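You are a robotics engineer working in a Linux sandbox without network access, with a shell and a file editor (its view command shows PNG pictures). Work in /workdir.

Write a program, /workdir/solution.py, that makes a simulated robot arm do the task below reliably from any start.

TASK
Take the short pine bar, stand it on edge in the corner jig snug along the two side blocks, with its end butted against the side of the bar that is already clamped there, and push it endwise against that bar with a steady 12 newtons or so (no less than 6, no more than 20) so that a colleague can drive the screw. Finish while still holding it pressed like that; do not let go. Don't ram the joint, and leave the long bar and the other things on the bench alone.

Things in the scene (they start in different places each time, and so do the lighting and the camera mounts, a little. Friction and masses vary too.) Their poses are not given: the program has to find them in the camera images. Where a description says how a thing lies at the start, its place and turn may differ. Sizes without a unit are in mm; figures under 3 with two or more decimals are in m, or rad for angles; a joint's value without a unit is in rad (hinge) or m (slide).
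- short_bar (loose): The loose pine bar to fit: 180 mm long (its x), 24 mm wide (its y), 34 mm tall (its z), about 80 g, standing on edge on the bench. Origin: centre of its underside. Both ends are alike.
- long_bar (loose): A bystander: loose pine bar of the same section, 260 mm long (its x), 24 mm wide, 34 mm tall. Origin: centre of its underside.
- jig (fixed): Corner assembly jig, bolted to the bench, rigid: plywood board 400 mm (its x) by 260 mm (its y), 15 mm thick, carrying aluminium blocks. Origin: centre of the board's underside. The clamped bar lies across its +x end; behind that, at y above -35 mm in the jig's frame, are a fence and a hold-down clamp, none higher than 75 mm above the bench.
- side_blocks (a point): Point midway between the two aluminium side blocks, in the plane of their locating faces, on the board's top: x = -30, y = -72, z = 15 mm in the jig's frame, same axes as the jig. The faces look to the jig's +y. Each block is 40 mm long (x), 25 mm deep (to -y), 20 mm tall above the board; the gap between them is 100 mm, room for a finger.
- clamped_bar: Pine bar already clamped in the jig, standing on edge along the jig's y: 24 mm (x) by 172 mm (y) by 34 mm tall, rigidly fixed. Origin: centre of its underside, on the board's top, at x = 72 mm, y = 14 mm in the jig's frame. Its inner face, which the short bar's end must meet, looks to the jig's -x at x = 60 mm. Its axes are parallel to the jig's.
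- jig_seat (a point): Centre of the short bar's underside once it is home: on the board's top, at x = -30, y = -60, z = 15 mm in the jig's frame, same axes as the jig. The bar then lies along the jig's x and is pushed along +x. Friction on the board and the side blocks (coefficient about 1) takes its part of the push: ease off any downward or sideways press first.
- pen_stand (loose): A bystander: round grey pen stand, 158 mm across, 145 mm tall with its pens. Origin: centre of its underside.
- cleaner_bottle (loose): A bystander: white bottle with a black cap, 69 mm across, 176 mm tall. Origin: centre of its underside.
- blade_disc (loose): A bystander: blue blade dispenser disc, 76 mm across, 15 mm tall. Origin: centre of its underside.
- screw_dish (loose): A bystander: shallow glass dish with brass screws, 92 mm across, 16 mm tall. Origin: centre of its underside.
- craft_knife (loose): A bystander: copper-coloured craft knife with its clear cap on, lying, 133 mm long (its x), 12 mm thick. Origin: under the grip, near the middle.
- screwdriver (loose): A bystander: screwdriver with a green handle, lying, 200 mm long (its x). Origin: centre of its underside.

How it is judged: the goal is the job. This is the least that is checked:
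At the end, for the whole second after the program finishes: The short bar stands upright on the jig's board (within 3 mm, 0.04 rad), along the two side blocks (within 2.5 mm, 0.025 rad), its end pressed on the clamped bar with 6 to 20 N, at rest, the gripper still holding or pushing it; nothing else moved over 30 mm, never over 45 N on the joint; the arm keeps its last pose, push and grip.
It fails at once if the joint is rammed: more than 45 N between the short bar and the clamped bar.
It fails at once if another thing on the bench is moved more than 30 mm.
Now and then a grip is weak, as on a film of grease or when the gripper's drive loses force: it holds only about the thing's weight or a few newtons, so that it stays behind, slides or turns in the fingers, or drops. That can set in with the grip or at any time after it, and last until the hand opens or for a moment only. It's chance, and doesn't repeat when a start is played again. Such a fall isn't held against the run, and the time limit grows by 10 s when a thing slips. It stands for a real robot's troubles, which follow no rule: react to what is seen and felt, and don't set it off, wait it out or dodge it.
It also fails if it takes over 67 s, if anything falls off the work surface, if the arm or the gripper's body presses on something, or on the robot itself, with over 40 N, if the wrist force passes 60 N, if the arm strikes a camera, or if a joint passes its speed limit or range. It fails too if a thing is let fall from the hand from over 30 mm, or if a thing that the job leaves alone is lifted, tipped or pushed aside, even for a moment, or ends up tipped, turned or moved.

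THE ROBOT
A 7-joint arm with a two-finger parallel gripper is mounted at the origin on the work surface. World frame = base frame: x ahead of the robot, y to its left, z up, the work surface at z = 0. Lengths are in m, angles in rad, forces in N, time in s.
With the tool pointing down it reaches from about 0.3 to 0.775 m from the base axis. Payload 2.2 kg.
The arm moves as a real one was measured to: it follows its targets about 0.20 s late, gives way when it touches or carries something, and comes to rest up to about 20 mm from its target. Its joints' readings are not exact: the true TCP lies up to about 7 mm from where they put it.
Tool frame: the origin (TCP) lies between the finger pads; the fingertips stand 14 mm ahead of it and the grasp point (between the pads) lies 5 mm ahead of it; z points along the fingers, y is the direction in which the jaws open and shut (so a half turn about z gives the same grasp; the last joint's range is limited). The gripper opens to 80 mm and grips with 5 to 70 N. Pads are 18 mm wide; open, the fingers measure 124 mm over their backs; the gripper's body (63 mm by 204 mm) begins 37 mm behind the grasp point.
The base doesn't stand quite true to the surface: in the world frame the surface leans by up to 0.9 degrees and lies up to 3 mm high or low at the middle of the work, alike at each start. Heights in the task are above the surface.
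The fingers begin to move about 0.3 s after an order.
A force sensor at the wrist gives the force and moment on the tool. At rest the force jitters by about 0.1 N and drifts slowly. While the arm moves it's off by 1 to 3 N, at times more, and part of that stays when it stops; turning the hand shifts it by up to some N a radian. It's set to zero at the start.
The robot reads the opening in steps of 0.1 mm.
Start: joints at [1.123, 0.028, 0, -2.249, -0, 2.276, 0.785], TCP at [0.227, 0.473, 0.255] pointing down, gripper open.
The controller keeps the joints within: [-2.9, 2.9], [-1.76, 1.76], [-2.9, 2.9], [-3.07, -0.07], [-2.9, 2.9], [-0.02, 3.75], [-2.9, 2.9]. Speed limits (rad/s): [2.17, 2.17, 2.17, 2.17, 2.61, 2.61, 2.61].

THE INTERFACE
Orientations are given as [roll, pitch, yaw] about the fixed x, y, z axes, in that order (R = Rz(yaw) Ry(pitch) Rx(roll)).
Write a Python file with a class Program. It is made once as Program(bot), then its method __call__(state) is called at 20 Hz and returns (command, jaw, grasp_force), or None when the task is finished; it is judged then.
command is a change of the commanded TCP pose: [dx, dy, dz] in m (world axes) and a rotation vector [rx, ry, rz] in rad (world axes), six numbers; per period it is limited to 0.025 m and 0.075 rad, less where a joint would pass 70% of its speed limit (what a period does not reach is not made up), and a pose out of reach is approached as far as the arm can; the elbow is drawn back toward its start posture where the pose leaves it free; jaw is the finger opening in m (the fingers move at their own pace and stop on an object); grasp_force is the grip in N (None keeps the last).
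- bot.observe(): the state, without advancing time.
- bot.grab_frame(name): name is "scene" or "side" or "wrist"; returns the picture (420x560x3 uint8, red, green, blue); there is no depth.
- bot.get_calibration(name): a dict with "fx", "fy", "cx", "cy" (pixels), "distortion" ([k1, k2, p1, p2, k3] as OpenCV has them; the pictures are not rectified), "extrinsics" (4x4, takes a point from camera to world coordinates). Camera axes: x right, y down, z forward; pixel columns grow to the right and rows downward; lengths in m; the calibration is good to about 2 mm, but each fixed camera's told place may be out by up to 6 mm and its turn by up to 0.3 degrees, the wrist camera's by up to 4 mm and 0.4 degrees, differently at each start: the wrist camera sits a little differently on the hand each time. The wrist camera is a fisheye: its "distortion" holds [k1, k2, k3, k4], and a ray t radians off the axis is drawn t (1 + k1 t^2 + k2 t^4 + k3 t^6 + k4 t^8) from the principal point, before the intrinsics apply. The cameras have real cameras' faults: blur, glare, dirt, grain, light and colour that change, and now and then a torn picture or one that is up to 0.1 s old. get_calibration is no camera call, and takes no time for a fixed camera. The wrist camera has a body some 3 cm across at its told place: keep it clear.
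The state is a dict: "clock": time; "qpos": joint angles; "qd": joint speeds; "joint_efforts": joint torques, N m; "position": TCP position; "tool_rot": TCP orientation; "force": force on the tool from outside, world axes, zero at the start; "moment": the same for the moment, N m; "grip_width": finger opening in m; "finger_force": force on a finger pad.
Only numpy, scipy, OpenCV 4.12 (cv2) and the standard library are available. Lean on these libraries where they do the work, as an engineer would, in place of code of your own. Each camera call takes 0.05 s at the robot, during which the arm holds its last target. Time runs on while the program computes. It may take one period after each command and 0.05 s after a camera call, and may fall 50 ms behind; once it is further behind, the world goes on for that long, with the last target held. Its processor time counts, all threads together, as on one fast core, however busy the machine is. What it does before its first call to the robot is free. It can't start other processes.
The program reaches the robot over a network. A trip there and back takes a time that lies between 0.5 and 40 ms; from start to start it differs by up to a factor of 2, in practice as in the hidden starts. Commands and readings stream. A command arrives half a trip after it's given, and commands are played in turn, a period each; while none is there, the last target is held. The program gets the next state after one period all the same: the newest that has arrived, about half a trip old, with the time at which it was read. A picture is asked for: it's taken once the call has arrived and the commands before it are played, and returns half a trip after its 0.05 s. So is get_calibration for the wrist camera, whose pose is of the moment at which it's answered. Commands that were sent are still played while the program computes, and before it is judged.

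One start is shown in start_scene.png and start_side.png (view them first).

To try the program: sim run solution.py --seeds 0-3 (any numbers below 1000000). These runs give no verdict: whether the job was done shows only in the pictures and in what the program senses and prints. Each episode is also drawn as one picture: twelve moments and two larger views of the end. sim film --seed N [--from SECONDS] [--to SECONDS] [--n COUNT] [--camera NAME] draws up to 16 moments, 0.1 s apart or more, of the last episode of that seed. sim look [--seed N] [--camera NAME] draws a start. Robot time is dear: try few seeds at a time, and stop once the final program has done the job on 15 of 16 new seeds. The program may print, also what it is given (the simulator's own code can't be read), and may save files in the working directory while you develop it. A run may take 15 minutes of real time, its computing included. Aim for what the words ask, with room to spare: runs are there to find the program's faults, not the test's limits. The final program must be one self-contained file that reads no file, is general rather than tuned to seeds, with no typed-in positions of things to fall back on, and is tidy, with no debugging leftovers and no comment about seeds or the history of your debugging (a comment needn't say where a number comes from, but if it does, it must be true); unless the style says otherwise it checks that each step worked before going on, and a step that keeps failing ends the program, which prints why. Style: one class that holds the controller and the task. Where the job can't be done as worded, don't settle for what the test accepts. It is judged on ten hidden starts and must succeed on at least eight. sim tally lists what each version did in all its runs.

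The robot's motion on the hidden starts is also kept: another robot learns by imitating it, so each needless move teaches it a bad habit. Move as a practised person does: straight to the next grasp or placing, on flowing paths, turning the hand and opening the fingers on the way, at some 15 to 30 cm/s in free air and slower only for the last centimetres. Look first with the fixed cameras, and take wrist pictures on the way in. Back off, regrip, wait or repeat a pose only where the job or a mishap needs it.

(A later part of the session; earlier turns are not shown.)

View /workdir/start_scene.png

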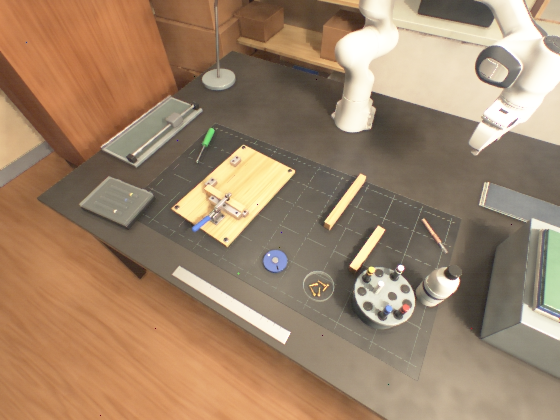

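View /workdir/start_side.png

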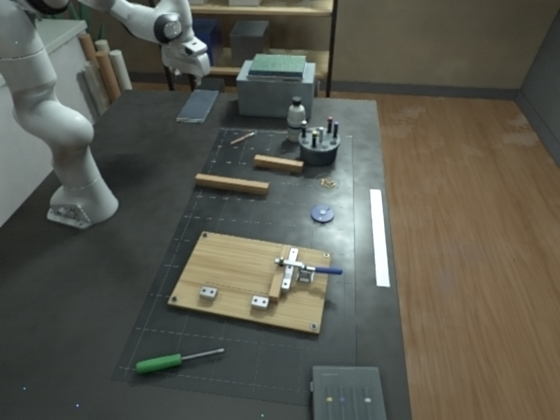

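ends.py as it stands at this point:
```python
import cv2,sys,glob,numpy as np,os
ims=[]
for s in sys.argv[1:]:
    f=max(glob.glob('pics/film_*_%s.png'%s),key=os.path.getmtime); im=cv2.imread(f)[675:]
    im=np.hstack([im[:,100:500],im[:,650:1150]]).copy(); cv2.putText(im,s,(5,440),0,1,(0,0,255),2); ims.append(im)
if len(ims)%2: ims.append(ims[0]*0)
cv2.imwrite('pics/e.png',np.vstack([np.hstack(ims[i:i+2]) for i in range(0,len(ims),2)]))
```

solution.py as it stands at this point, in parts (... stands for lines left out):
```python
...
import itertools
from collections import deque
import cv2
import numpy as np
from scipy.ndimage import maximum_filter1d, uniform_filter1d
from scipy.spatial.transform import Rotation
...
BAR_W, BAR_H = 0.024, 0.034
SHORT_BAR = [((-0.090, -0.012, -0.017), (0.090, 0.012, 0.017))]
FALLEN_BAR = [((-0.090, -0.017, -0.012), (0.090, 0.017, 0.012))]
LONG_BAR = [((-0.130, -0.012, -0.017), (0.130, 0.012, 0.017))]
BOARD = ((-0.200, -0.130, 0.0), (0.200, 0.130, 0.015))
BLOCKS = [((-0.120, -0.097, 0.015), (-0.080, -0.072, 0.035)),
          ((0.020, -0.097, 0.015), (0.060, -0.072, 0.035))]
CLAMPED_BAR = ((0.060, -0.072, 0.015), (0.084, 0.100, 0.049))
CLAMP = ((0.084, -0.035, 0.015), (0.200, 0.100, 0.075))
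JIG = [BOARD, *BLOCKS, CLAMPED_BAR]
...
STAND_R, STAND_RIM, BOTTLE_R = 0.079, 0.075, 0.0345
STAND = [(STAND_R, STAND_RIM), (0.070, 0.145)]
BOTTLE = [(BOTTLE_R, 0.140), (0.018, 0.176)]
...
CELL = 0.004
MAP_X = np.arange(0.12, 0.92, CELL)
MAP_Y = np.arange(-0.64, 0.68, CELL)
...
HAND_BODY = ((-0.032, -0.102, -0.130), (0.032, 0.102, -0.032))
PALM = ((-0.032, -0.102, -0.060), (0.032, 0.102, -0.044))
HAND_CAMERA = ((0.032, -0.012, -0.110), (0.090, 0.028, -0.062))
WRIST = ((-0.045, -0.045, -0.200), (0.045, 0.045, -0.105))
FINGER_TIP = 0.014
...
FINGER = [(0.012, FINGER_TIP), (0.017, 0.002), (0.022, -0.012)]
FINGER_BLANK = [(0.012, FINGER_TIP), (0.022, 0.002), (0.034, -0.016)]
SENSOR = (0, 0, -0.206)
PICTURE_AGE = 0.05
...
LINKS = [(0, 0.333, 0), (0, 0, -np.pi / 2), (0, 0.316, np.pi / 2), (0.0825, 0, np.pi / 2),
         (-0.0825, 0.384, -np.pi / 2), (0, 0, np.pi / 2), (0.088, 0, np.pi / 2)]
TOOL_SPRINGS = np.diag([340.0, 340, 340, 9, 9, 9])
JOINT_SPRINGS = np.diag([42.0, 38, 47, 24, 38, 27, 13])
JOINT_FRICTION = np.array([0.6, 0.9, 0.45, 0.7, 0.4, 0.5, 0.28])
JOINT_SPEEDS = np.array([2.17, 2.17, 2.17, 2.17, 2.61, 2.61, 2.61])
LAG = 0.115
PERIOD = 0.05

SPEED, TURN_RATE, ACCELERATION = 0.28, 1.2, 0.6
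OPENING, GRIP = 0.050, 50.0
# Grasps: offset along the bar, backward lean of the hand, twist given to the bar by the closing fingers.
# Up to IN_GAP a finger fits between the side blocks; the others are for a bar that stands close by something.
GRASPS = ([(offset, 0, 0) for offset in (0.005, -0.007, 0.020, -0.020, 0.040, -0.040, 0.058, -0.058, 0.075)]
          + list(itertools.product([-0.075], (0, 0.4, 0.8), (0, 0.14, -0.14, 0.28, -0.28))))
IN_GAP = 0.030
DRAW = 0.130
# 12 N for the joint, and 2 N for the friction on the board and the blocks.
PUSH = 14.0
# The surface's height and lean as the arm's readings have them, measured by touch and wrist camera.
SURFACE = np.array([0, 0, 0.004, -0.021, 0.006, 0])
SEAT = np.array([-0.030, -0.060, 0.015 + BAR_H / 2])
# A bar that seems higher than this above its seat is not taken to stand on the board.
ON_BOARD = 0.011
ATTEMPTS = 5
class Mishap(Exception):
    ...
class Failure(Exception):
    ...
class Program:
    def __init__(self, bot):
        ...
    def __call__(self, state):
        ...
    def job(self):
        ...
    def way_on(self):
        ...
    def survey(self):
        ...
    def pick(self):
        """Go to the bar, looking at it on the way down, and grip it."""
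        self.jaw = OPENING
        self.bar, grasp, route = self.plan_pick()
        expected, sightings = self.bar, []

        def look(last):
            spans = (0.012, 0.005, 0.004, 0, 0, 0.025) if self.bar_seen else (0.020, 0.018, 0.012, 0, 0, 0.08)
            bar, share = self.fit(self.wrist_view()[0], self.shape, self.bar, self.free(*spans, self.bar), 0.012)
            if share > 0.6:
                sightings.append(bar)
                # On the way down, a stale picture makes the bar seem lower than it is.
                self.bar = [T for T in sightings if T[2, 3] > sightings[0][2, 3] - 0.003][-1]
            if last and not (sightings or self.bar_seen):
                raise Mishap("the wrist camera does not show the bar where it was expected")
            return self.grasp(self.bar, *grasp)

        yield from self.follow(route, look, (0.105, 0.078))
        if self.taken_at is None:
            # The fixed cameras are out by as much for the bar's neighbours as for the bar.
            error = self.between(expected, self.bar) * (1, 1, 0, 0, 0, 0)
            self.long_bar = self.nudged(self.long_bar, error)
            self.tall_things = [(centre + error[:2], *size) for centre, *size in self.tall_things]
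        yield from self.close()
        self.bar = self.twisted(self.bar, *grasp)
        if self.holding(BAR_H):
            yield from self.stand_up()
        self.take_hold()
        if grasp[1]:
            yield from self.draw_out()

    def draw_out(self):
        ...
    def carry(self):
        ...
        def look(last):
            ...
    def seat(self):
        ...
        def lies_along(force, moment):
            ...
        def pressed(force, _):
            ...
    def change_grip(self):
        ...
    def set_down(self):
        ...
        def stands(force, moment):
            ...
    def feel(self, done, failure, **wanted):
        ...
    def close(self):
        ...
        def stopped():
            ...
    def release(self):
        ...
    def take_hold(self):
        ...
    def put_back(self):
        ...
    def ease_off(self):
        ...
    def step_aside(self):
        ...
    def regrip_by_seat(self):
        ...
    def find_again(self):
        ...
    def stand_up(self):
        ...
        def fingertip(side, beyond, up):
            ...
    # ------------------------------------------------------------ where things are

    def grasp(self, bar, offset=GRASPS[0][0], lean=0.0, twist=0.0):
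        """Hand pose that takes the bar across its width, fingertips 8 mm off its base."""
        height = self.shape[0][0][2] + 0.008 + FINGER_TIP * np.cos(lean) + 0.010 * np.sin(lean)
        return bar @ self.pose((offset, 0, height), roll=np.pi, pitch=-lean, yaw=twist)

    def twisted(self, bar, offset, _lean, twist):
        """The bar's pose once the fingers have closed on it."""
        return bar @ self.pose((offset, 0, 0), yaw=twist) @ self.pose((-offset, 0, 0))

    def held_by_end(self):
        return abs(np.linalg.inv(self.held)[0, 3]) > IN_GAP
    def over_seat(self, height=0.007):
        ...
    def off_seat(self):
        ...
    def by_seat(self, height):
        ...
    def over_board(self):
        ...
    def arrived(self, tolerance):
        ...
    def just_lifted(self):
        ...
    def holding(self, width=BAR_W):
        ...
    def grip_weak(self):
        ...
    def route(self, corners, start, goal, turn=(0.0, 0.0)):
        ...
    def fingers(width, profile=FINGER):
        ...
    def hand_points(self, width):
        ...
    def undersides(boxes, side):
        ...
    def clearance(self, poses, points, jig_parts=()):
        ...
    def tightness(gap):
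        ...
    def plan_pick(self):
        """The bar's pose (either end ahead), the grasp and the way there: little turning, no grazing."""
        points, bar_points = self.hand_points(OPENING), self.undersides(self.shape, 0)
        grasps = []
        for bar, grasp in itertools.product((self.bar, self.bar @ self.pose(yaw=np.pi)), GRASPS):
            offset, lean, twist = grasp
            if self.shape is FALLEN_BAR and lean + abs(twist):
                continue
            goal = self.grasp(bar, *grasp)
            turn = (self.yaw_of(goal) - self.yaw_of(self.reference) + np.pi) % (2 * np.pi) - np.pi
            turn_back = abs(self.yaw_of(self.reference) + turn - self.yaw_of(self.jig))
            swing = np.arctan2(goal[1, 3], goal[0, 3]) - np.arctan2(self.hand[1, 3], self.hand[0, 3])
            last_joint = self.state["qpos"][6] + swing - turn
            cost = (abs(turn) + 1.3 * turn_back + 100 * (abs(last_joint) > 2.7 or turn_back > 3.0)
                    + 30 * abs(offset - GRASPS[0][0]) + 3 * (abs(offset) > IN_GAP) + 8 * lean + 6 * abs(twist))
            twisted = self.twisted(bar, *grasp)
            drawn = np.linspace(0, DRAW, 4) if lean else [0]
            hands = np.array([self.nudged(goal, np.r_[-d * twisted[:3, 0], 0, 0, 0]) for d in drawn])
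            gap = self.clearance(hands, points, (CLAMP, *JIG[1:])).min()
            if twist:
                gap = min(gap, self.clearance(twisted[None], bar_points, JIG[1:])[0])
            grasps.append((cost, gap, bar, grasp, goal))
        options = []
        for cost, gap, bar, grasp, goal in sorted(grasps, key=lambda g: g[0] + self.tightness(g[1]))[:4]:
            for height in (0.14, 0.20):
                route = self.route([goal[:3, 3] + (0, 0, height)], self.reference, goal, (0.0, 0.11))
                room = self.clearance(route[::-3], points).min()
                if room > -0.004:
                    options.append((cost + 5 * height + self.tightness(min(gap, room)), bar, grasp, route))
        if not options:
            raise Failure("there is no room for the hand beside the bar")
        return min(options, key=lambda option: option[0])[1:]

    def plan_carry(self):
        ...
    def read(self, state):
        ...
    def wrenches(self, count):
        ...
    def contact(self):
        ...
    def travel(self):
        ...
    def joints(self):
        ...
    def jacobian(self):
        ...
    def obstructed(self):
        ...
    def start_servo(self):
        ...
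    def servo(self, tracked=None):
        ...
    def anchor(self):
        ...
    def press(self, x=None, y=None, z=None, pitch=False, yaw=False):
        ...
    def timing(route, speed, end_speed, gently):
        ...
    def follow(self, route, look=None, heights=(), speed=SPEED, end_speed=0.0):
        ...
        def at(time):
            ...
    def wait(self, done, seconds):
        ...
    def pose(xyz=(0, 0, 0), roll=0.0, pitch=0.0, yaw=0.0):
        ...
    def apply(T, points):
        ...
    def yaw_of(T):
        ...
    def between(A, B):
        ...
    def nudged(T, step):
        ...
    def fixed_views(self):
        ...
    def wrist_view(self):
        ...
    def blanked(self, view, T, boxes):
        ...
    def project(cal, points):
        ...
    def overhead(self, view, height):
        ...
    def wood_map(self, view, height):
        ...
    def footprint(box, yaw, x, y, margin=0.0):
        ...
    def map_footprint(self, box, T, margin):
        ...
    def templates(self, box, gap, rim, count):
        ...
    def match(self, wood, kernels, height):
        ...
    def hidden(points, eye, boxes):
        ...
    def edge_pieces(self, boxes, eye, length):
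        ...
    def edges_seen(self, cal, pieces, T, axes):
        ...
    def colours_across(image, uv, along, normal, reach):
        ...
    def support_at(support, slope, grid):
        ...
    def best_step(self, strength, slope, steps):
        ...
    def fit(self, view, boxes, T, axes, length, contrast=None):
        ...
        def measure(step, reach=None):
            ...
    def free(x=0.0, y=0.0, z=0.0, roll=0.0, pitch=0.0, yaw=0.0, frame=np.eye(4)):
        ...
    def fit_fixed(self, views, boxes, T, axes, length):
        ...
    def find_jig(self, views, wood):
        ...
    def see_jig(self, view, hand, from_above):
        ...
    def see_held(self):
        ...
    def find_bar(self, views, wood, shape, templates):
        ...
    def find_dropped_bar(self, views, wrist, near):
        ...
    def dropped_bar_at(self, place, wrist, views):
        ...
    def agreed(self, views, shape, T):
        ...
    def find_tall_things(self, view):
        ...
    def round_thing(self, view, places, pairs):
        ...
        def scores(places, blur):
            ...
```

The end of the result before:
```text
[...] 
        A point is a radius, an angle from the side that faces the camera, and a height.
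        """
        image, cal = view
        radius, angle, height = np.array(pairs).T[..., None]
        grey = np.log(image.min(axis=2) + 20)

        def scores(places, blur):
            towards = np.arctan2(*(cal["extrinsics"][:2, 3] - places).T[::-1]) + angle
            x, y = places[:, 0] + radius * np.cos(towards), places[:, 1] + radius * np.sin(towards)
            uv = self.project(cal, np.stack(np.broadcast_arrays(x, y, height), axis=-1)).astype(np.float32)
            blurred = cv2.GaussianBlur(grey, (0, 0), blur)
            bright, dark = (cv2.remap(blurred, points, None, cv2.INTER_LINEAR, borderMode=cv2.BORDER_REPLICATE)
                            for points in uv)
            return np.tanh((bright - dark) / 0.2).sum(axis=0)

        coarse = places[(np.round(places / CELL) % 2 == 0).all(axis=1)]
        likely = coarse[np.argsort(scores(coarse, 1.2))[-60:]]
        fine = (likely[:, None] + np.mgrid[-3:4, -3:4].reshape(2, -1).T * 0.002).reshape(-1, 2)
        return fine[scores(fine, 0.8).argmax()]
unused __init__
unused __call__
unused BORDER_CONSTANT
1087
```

```bash
cd /workdir && python3 - <<'P'
s=open('solution.py').read()
def rep(a,b):
    global s
    assert s.count(a)==1,(s.count(a),a)
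    s=s.replace(a,b)
rep('''IN_GAP = 0.030
DRAW = 0.130
''','''IN_GAP = 0.030
# How far a leaning hand draws the bar out.
DRAW = 0.130
''')
rep("self.bar, grasp, route = self.plan_pick()","self.bar, (offset, lean, twist), route = self.plan_pick()")
rep("return self.grasp(self.bar, *grasp)","return self.grasp(self.bar, offset, lean, twist)")
rep("self.bar = self.twisted(self.bar, *grasp)","self.bar = self.twisted(self.bar, offset, twist)")
rep("if grasp[1]:","if lean:")
rep("def twisted(self, bar, offset, _lean, twist):","def twisted(self, bar, offset, twist):")
rep("twisted = self.twisted(bar, *grasp)","twisted = self.twisted(bar, offset, twist)")
rep("if self.shape is FALLEN_BAR and lean + abs(twist):","if self.shape is FALLEN_BAR and (lean or twist):")
open('solution.py','w').write(s)
P
md5sum solution.py; sim run solution.py --seeds 300-305 | grep -v -E "printed|drawn" | sed 's/(forces.*limit)//'; python3 ends.py 300 301 302 303 304 305
```

View /workdir/pics/e.png

```text
d1a088095586c4eb34cca7ee60ed1535  solution.py
seed 300: ran (13.72 s, 0.72 s of it while the program computed)
  peaks : {'wrist_N': 15.18, 'joint_speed': 0.24}
    The bar is home, pressed with 13.1 N.
seed 301: ran (12.92 s, 0.68 s of it while the program computed)
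  peaks : {'wrist_N': 13.89, 'joint_speed': 0.28}
    The bar is home, pressed with 12.6 N.
seed 302: ran (12.31 s, 0.63 s of it while the program computed)
  peaks : {'wrist_N': 15.48, 'joint_speed': 0.49}
    The bar is home, pressed with 13.6 N.
seed 303: ran (15.13 s, 0.66 s of it while the program computed)
  peaks : {'wrist_N': 17.22, 'joint_speed': 0.27}
    The bar is home, pressed with 13.5 N.
seed 304: ran (13.1 s, 0.71 s of it while the program computed)
  peaks : {'wrist_N': 15.58, 'joint_speed': 0.3}
    The bar is home, pressed with 13.1 N.
seed 305: ran (12.71 s, 0.53 s of it while the program computed)
  peaks : {'wrist_N': 16.19, 'joint_speed': 0.26}
    The bar is home, pressed with 13.4 N.
6 run
```

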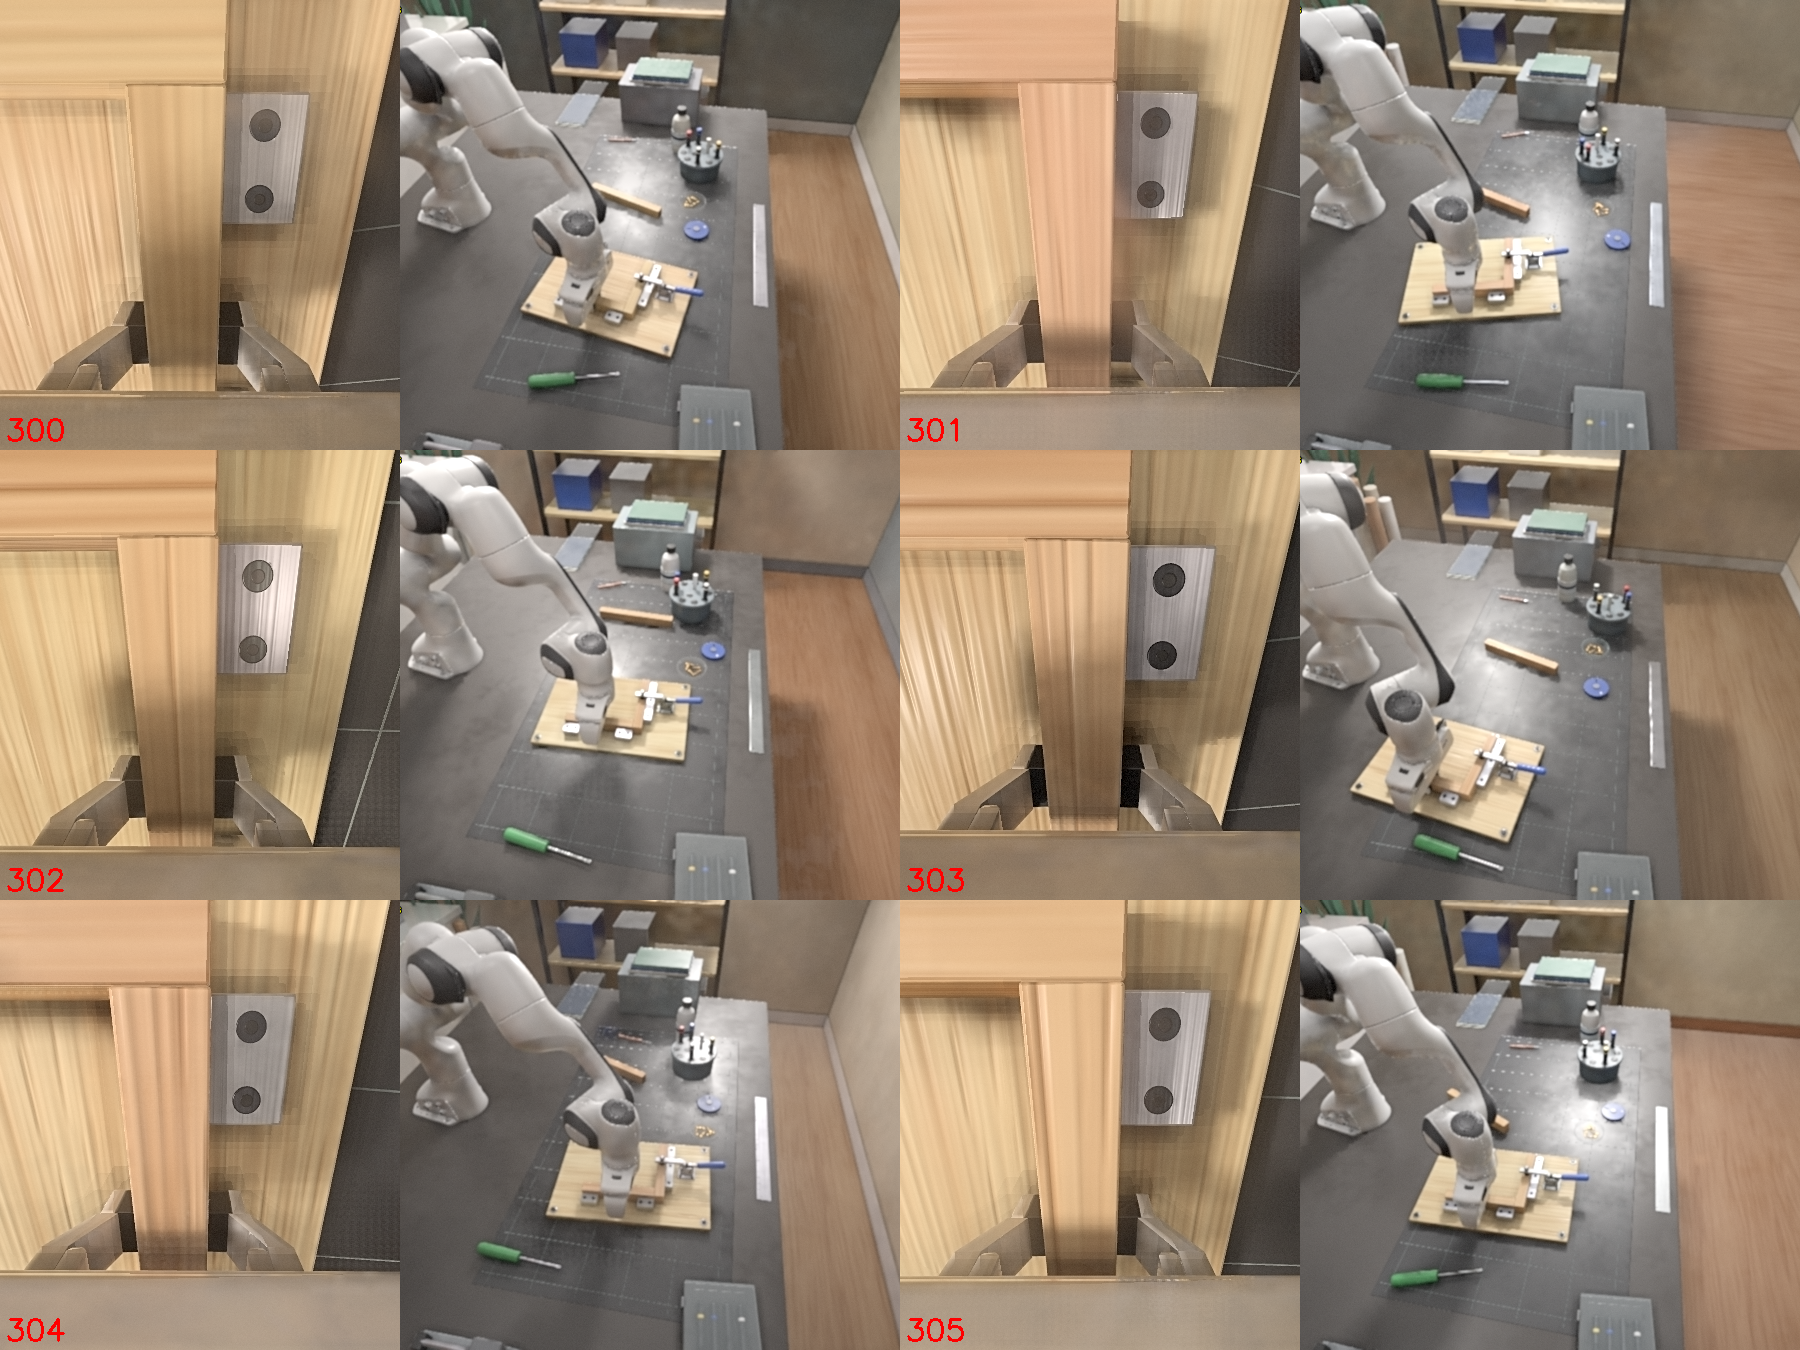

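```bash
cd /workdir && sim run solution.py --seeds 306-310 | grep -v -E "printed|drawn" | sed 's/(forces.*limit)//'; python3 ends.py 306 307 308 309 310
```

View /workdir/pics/e.png

```text
seed 306: ran (13.62 s, 0.63 s of it while the program computed)
  peaks : {'wrist_N': 15.39, 'joint_speed': 0.44}
    The bar is home, pressed with 13.9 N.
seed 307: ran (12.94 s, 0.62 s of it while the program computed)
  peaks : {'wrist_N': 15.69, 'joint_speed': 0.33}
    The bar is home, pressed with 13.5 N.
seed 308: ran (15.67 s, 0.69 s of it while the program computed)
  peaks : {'wrist_N': 15.45, 'joint_speed': 0.36}
    At 8.9 s: the grip is weak.
    The bar is home, pressed with 13.8 N.
seed 309: ran (13.5 s, 0.68 s of it while the program computed)
  peaks : {'wrist_N': 16.13, 'joint_speed': 0.23}
    The bar is home, pressed with 14.0 N.
seed 310: ran (12.59 s, 0.42 s of it while the program computed)
  peaks : {'wrist_N': 13.83, 'joint_speed': 0.39}
    The bar is home, pressed with 13.7 N.
5 run
```

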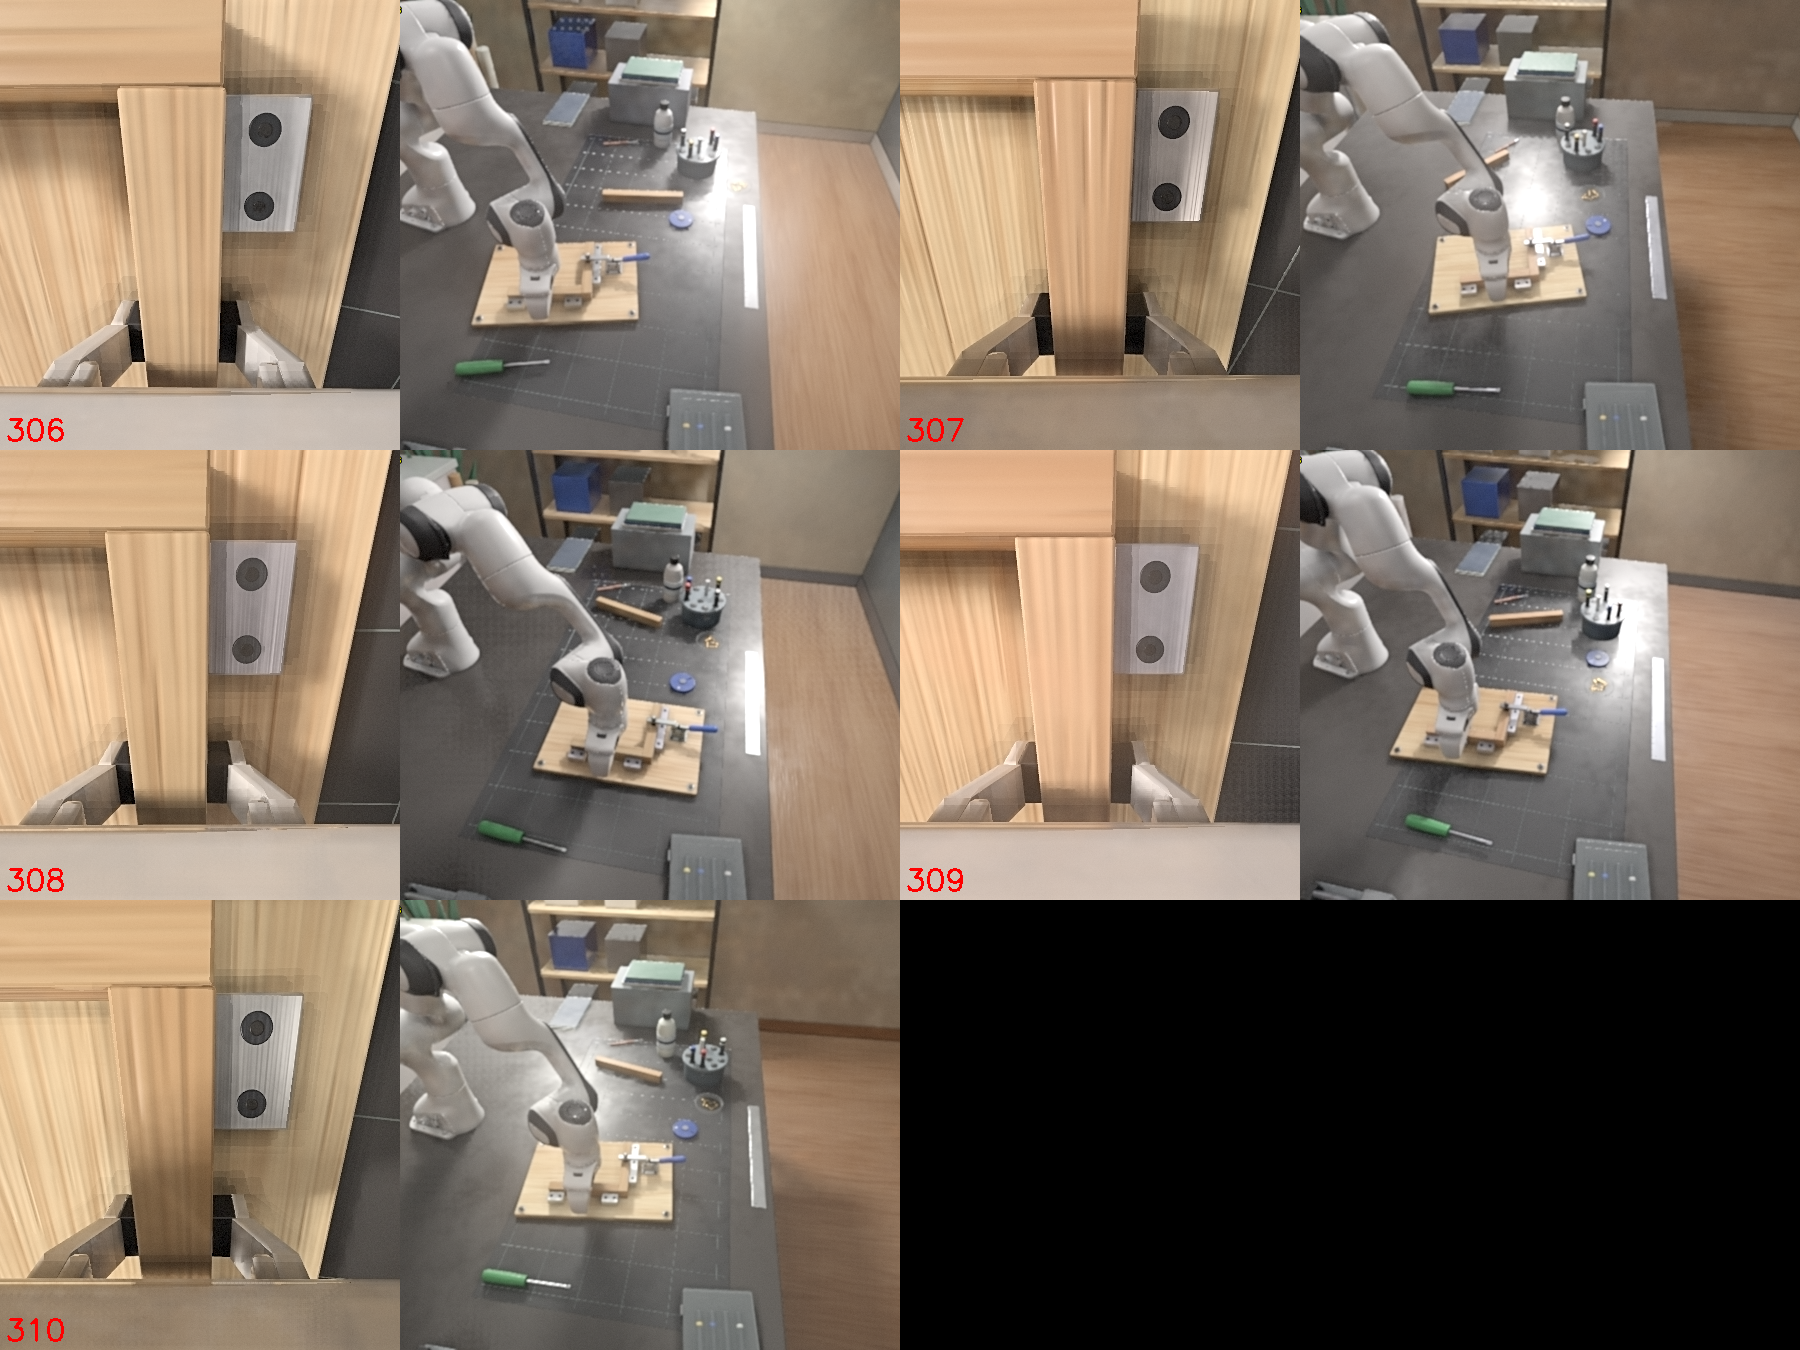

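```bash
cd /workdir && sim run solution.py --seeds 311-315 | grep -v -E "printed|drawn" | sed 's/(forces.*limit)//'; python3 ends.py 311 312 313 314 315; md5sum solution.py; sim tally | tail -15
```

View /workdir/pics/e.png

```text
seed 311: ran (13.71 s, 1.03 s of it while the program computed)
  peaks : {'wrist_N': 16.79, 'joint_speed': 0.25}
    The bar is home, pressed with 14.0 N.
seed 312: ran (16.62 s, 0.88 s of it while the program computed)
  peaks : {'wrist_N': 20.2, 'joint_speed': 0.29}
    At 2.9 s: the hand has run into something.
    The bar is home, pressed with 14.1 N.
seed 313: ran (13.47 s, 0.8 s of it while the program computed)
  peaks : {'wrist_N': 15.16, 'joint_speed': 0.42}
    The bar is home, pressed with 12.6 N.
seed 314: ran (18.61 s, 0.99 s of it while the program computed)
  peaks : {'wrist_N': 15.73, 'joint_speed': 0.3}
    At 5.2 s: the grip is weak.
    At 6.0 s: the hand has run into something.
    The bar is home, pressed with 13.0 N.
seed 315: ran (12.9 s, 0.86 s of it while the program computed)
  peaks : {'wrist_N': 15.3, 'joint_speed': 0.25}
    The bar is home, pressed with 13.4 N.
5 run
d1a088095586c4eb34cca7ee60ed1535  solution.py
versions 1-12: 46 runs
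version 13, dev.py: 1 runs, on seeds 18; peak wrist force 15 N, highest fall 0 mm, largest shift of a thing to be left alone 0 mm
version 14, dev.py: 1 runs, on seeds 19; peak wrist force 14 N, highest fall 0 mm, largest shift of a thing to be left alone 0 mm
version 15, dev.py: 1 runs, on seeds 18; peak wrist force 14 N, highest fall 19 mm, largest shift of a thing to be left alone 0 mm
version 16, dev.py: 1 runs, on seeds 13; peak wrist force 15 N, highest fall 70 mm, largest shift of a thing to be left alone 0 mm
version 17, dev.py: 1 runs, on seeds 18; peak wrist force 14 N, highest fall 0 mm, largest shift of a thing to be left alone 0 mm
version 18, dev.py: 3 runs, on seeds 20-22; peak wrist force 24 N, highest fall 74 mm, largest shift of a thing to be left alone 0 mm
version 19, solution.py: 10 runs, on seeds 100-109; peak wrist force 17 N, highest fall 5 mm, largest shift of a thing to be left alone 9 mm
version 20, dev.py: 2 runs, on seeds 108,214; peak wrist force 53 N, highest fall 0 mm, largest shift of a thing to be left alone 0 mm
version 21, dev.py: 1 runs, on seeds 108; peak wrist force 24 N, highest fall 6 mm, largest shift of a thing to be left alone 0 mm
version 22, dev.py: 1 runs, on seeds 108; peak wrist force 15 N, highest fall 4 mm, largest shift of a thing to be left alone 0 mm
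version 23, dev.py: 3 runs, on seeds 108,203,223; peak wrist force 17 N, highest fall 4 mm, largest shift of a thing to be left alone 0 mm
version 24, solution.py as it stands: 16 runs, on seeds 300-315; peak wrist force 20 N, highest fall 0 mm, largest shift of a thing to be left alone 0 mm
```

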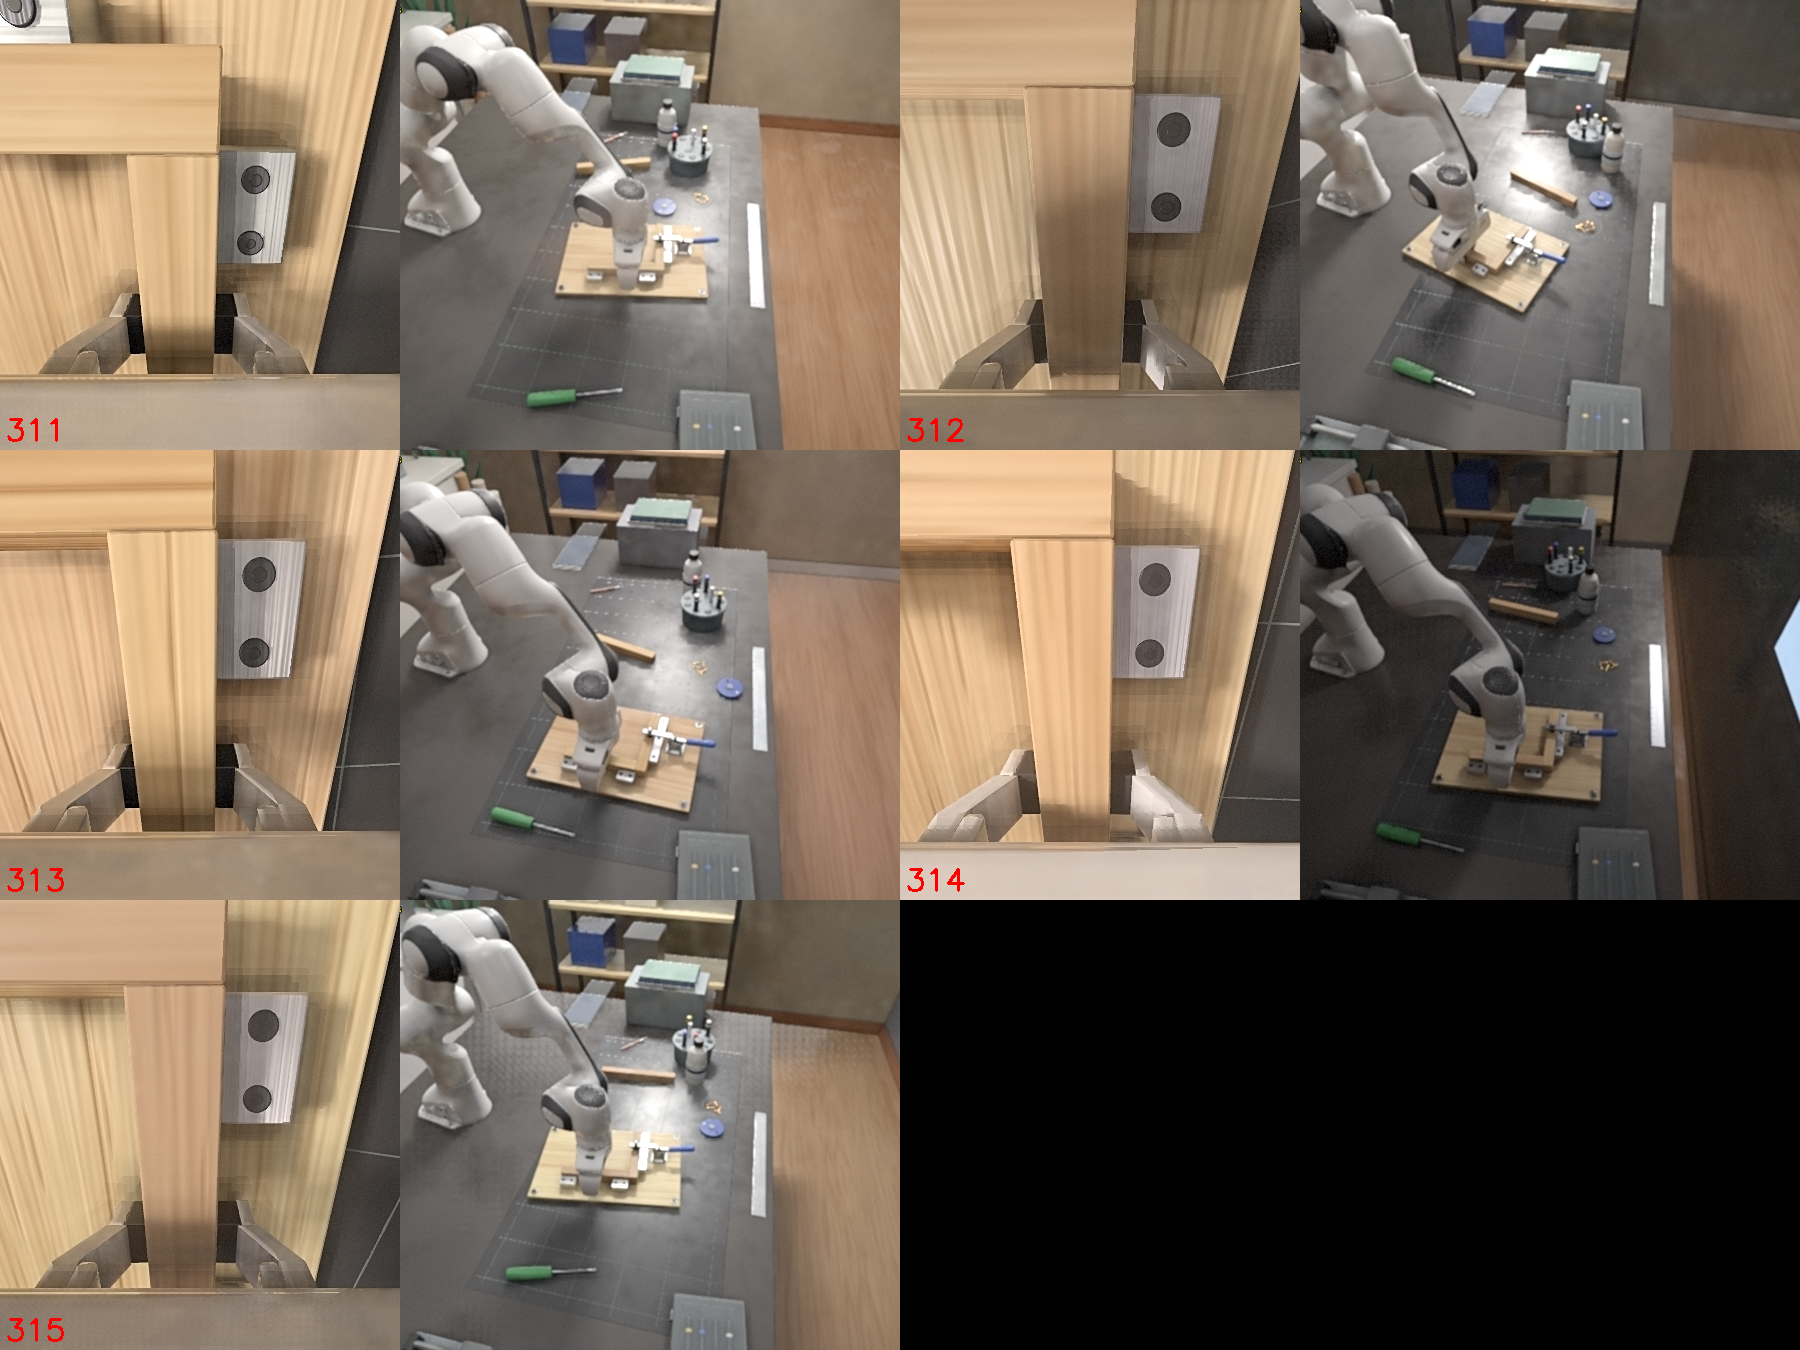

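```bash
cd /workdir && a=$(sim film --seed 312 --from 2.0 --to 3.1 --n 12 --camera wrist | awk '{print $2}'); b=$(sim film --seed 314 --from 4.5 --to 6.3 --n 8 --camera wrist| awk '{print $2}'); cp $a pics/a.png; cp $b pics/b.png
```

View /workdir/pics/a.png

View /workdir/pics/b.png

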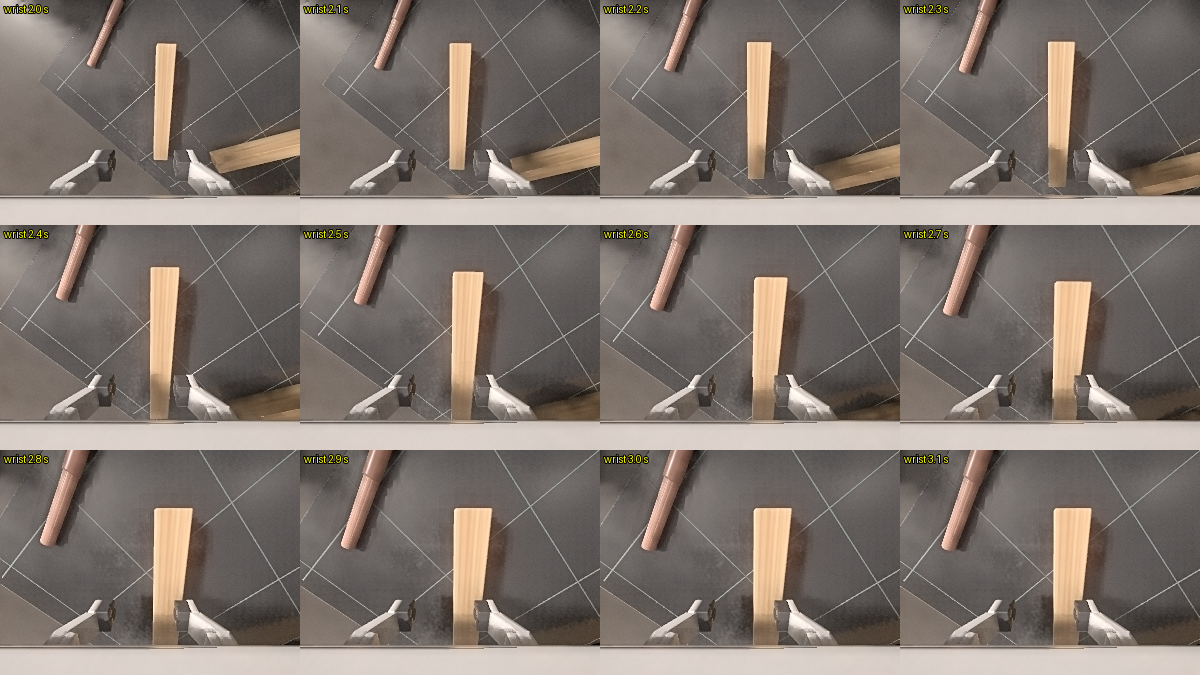

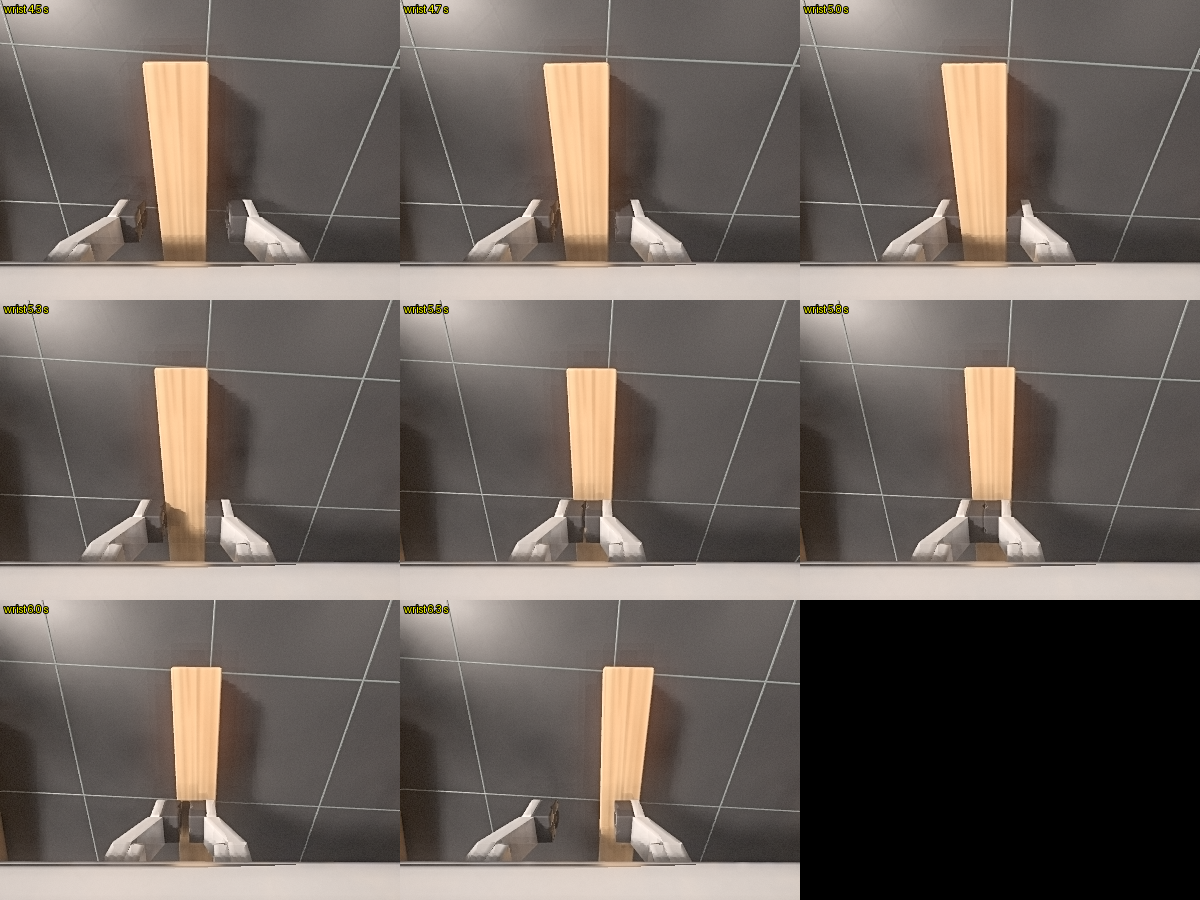

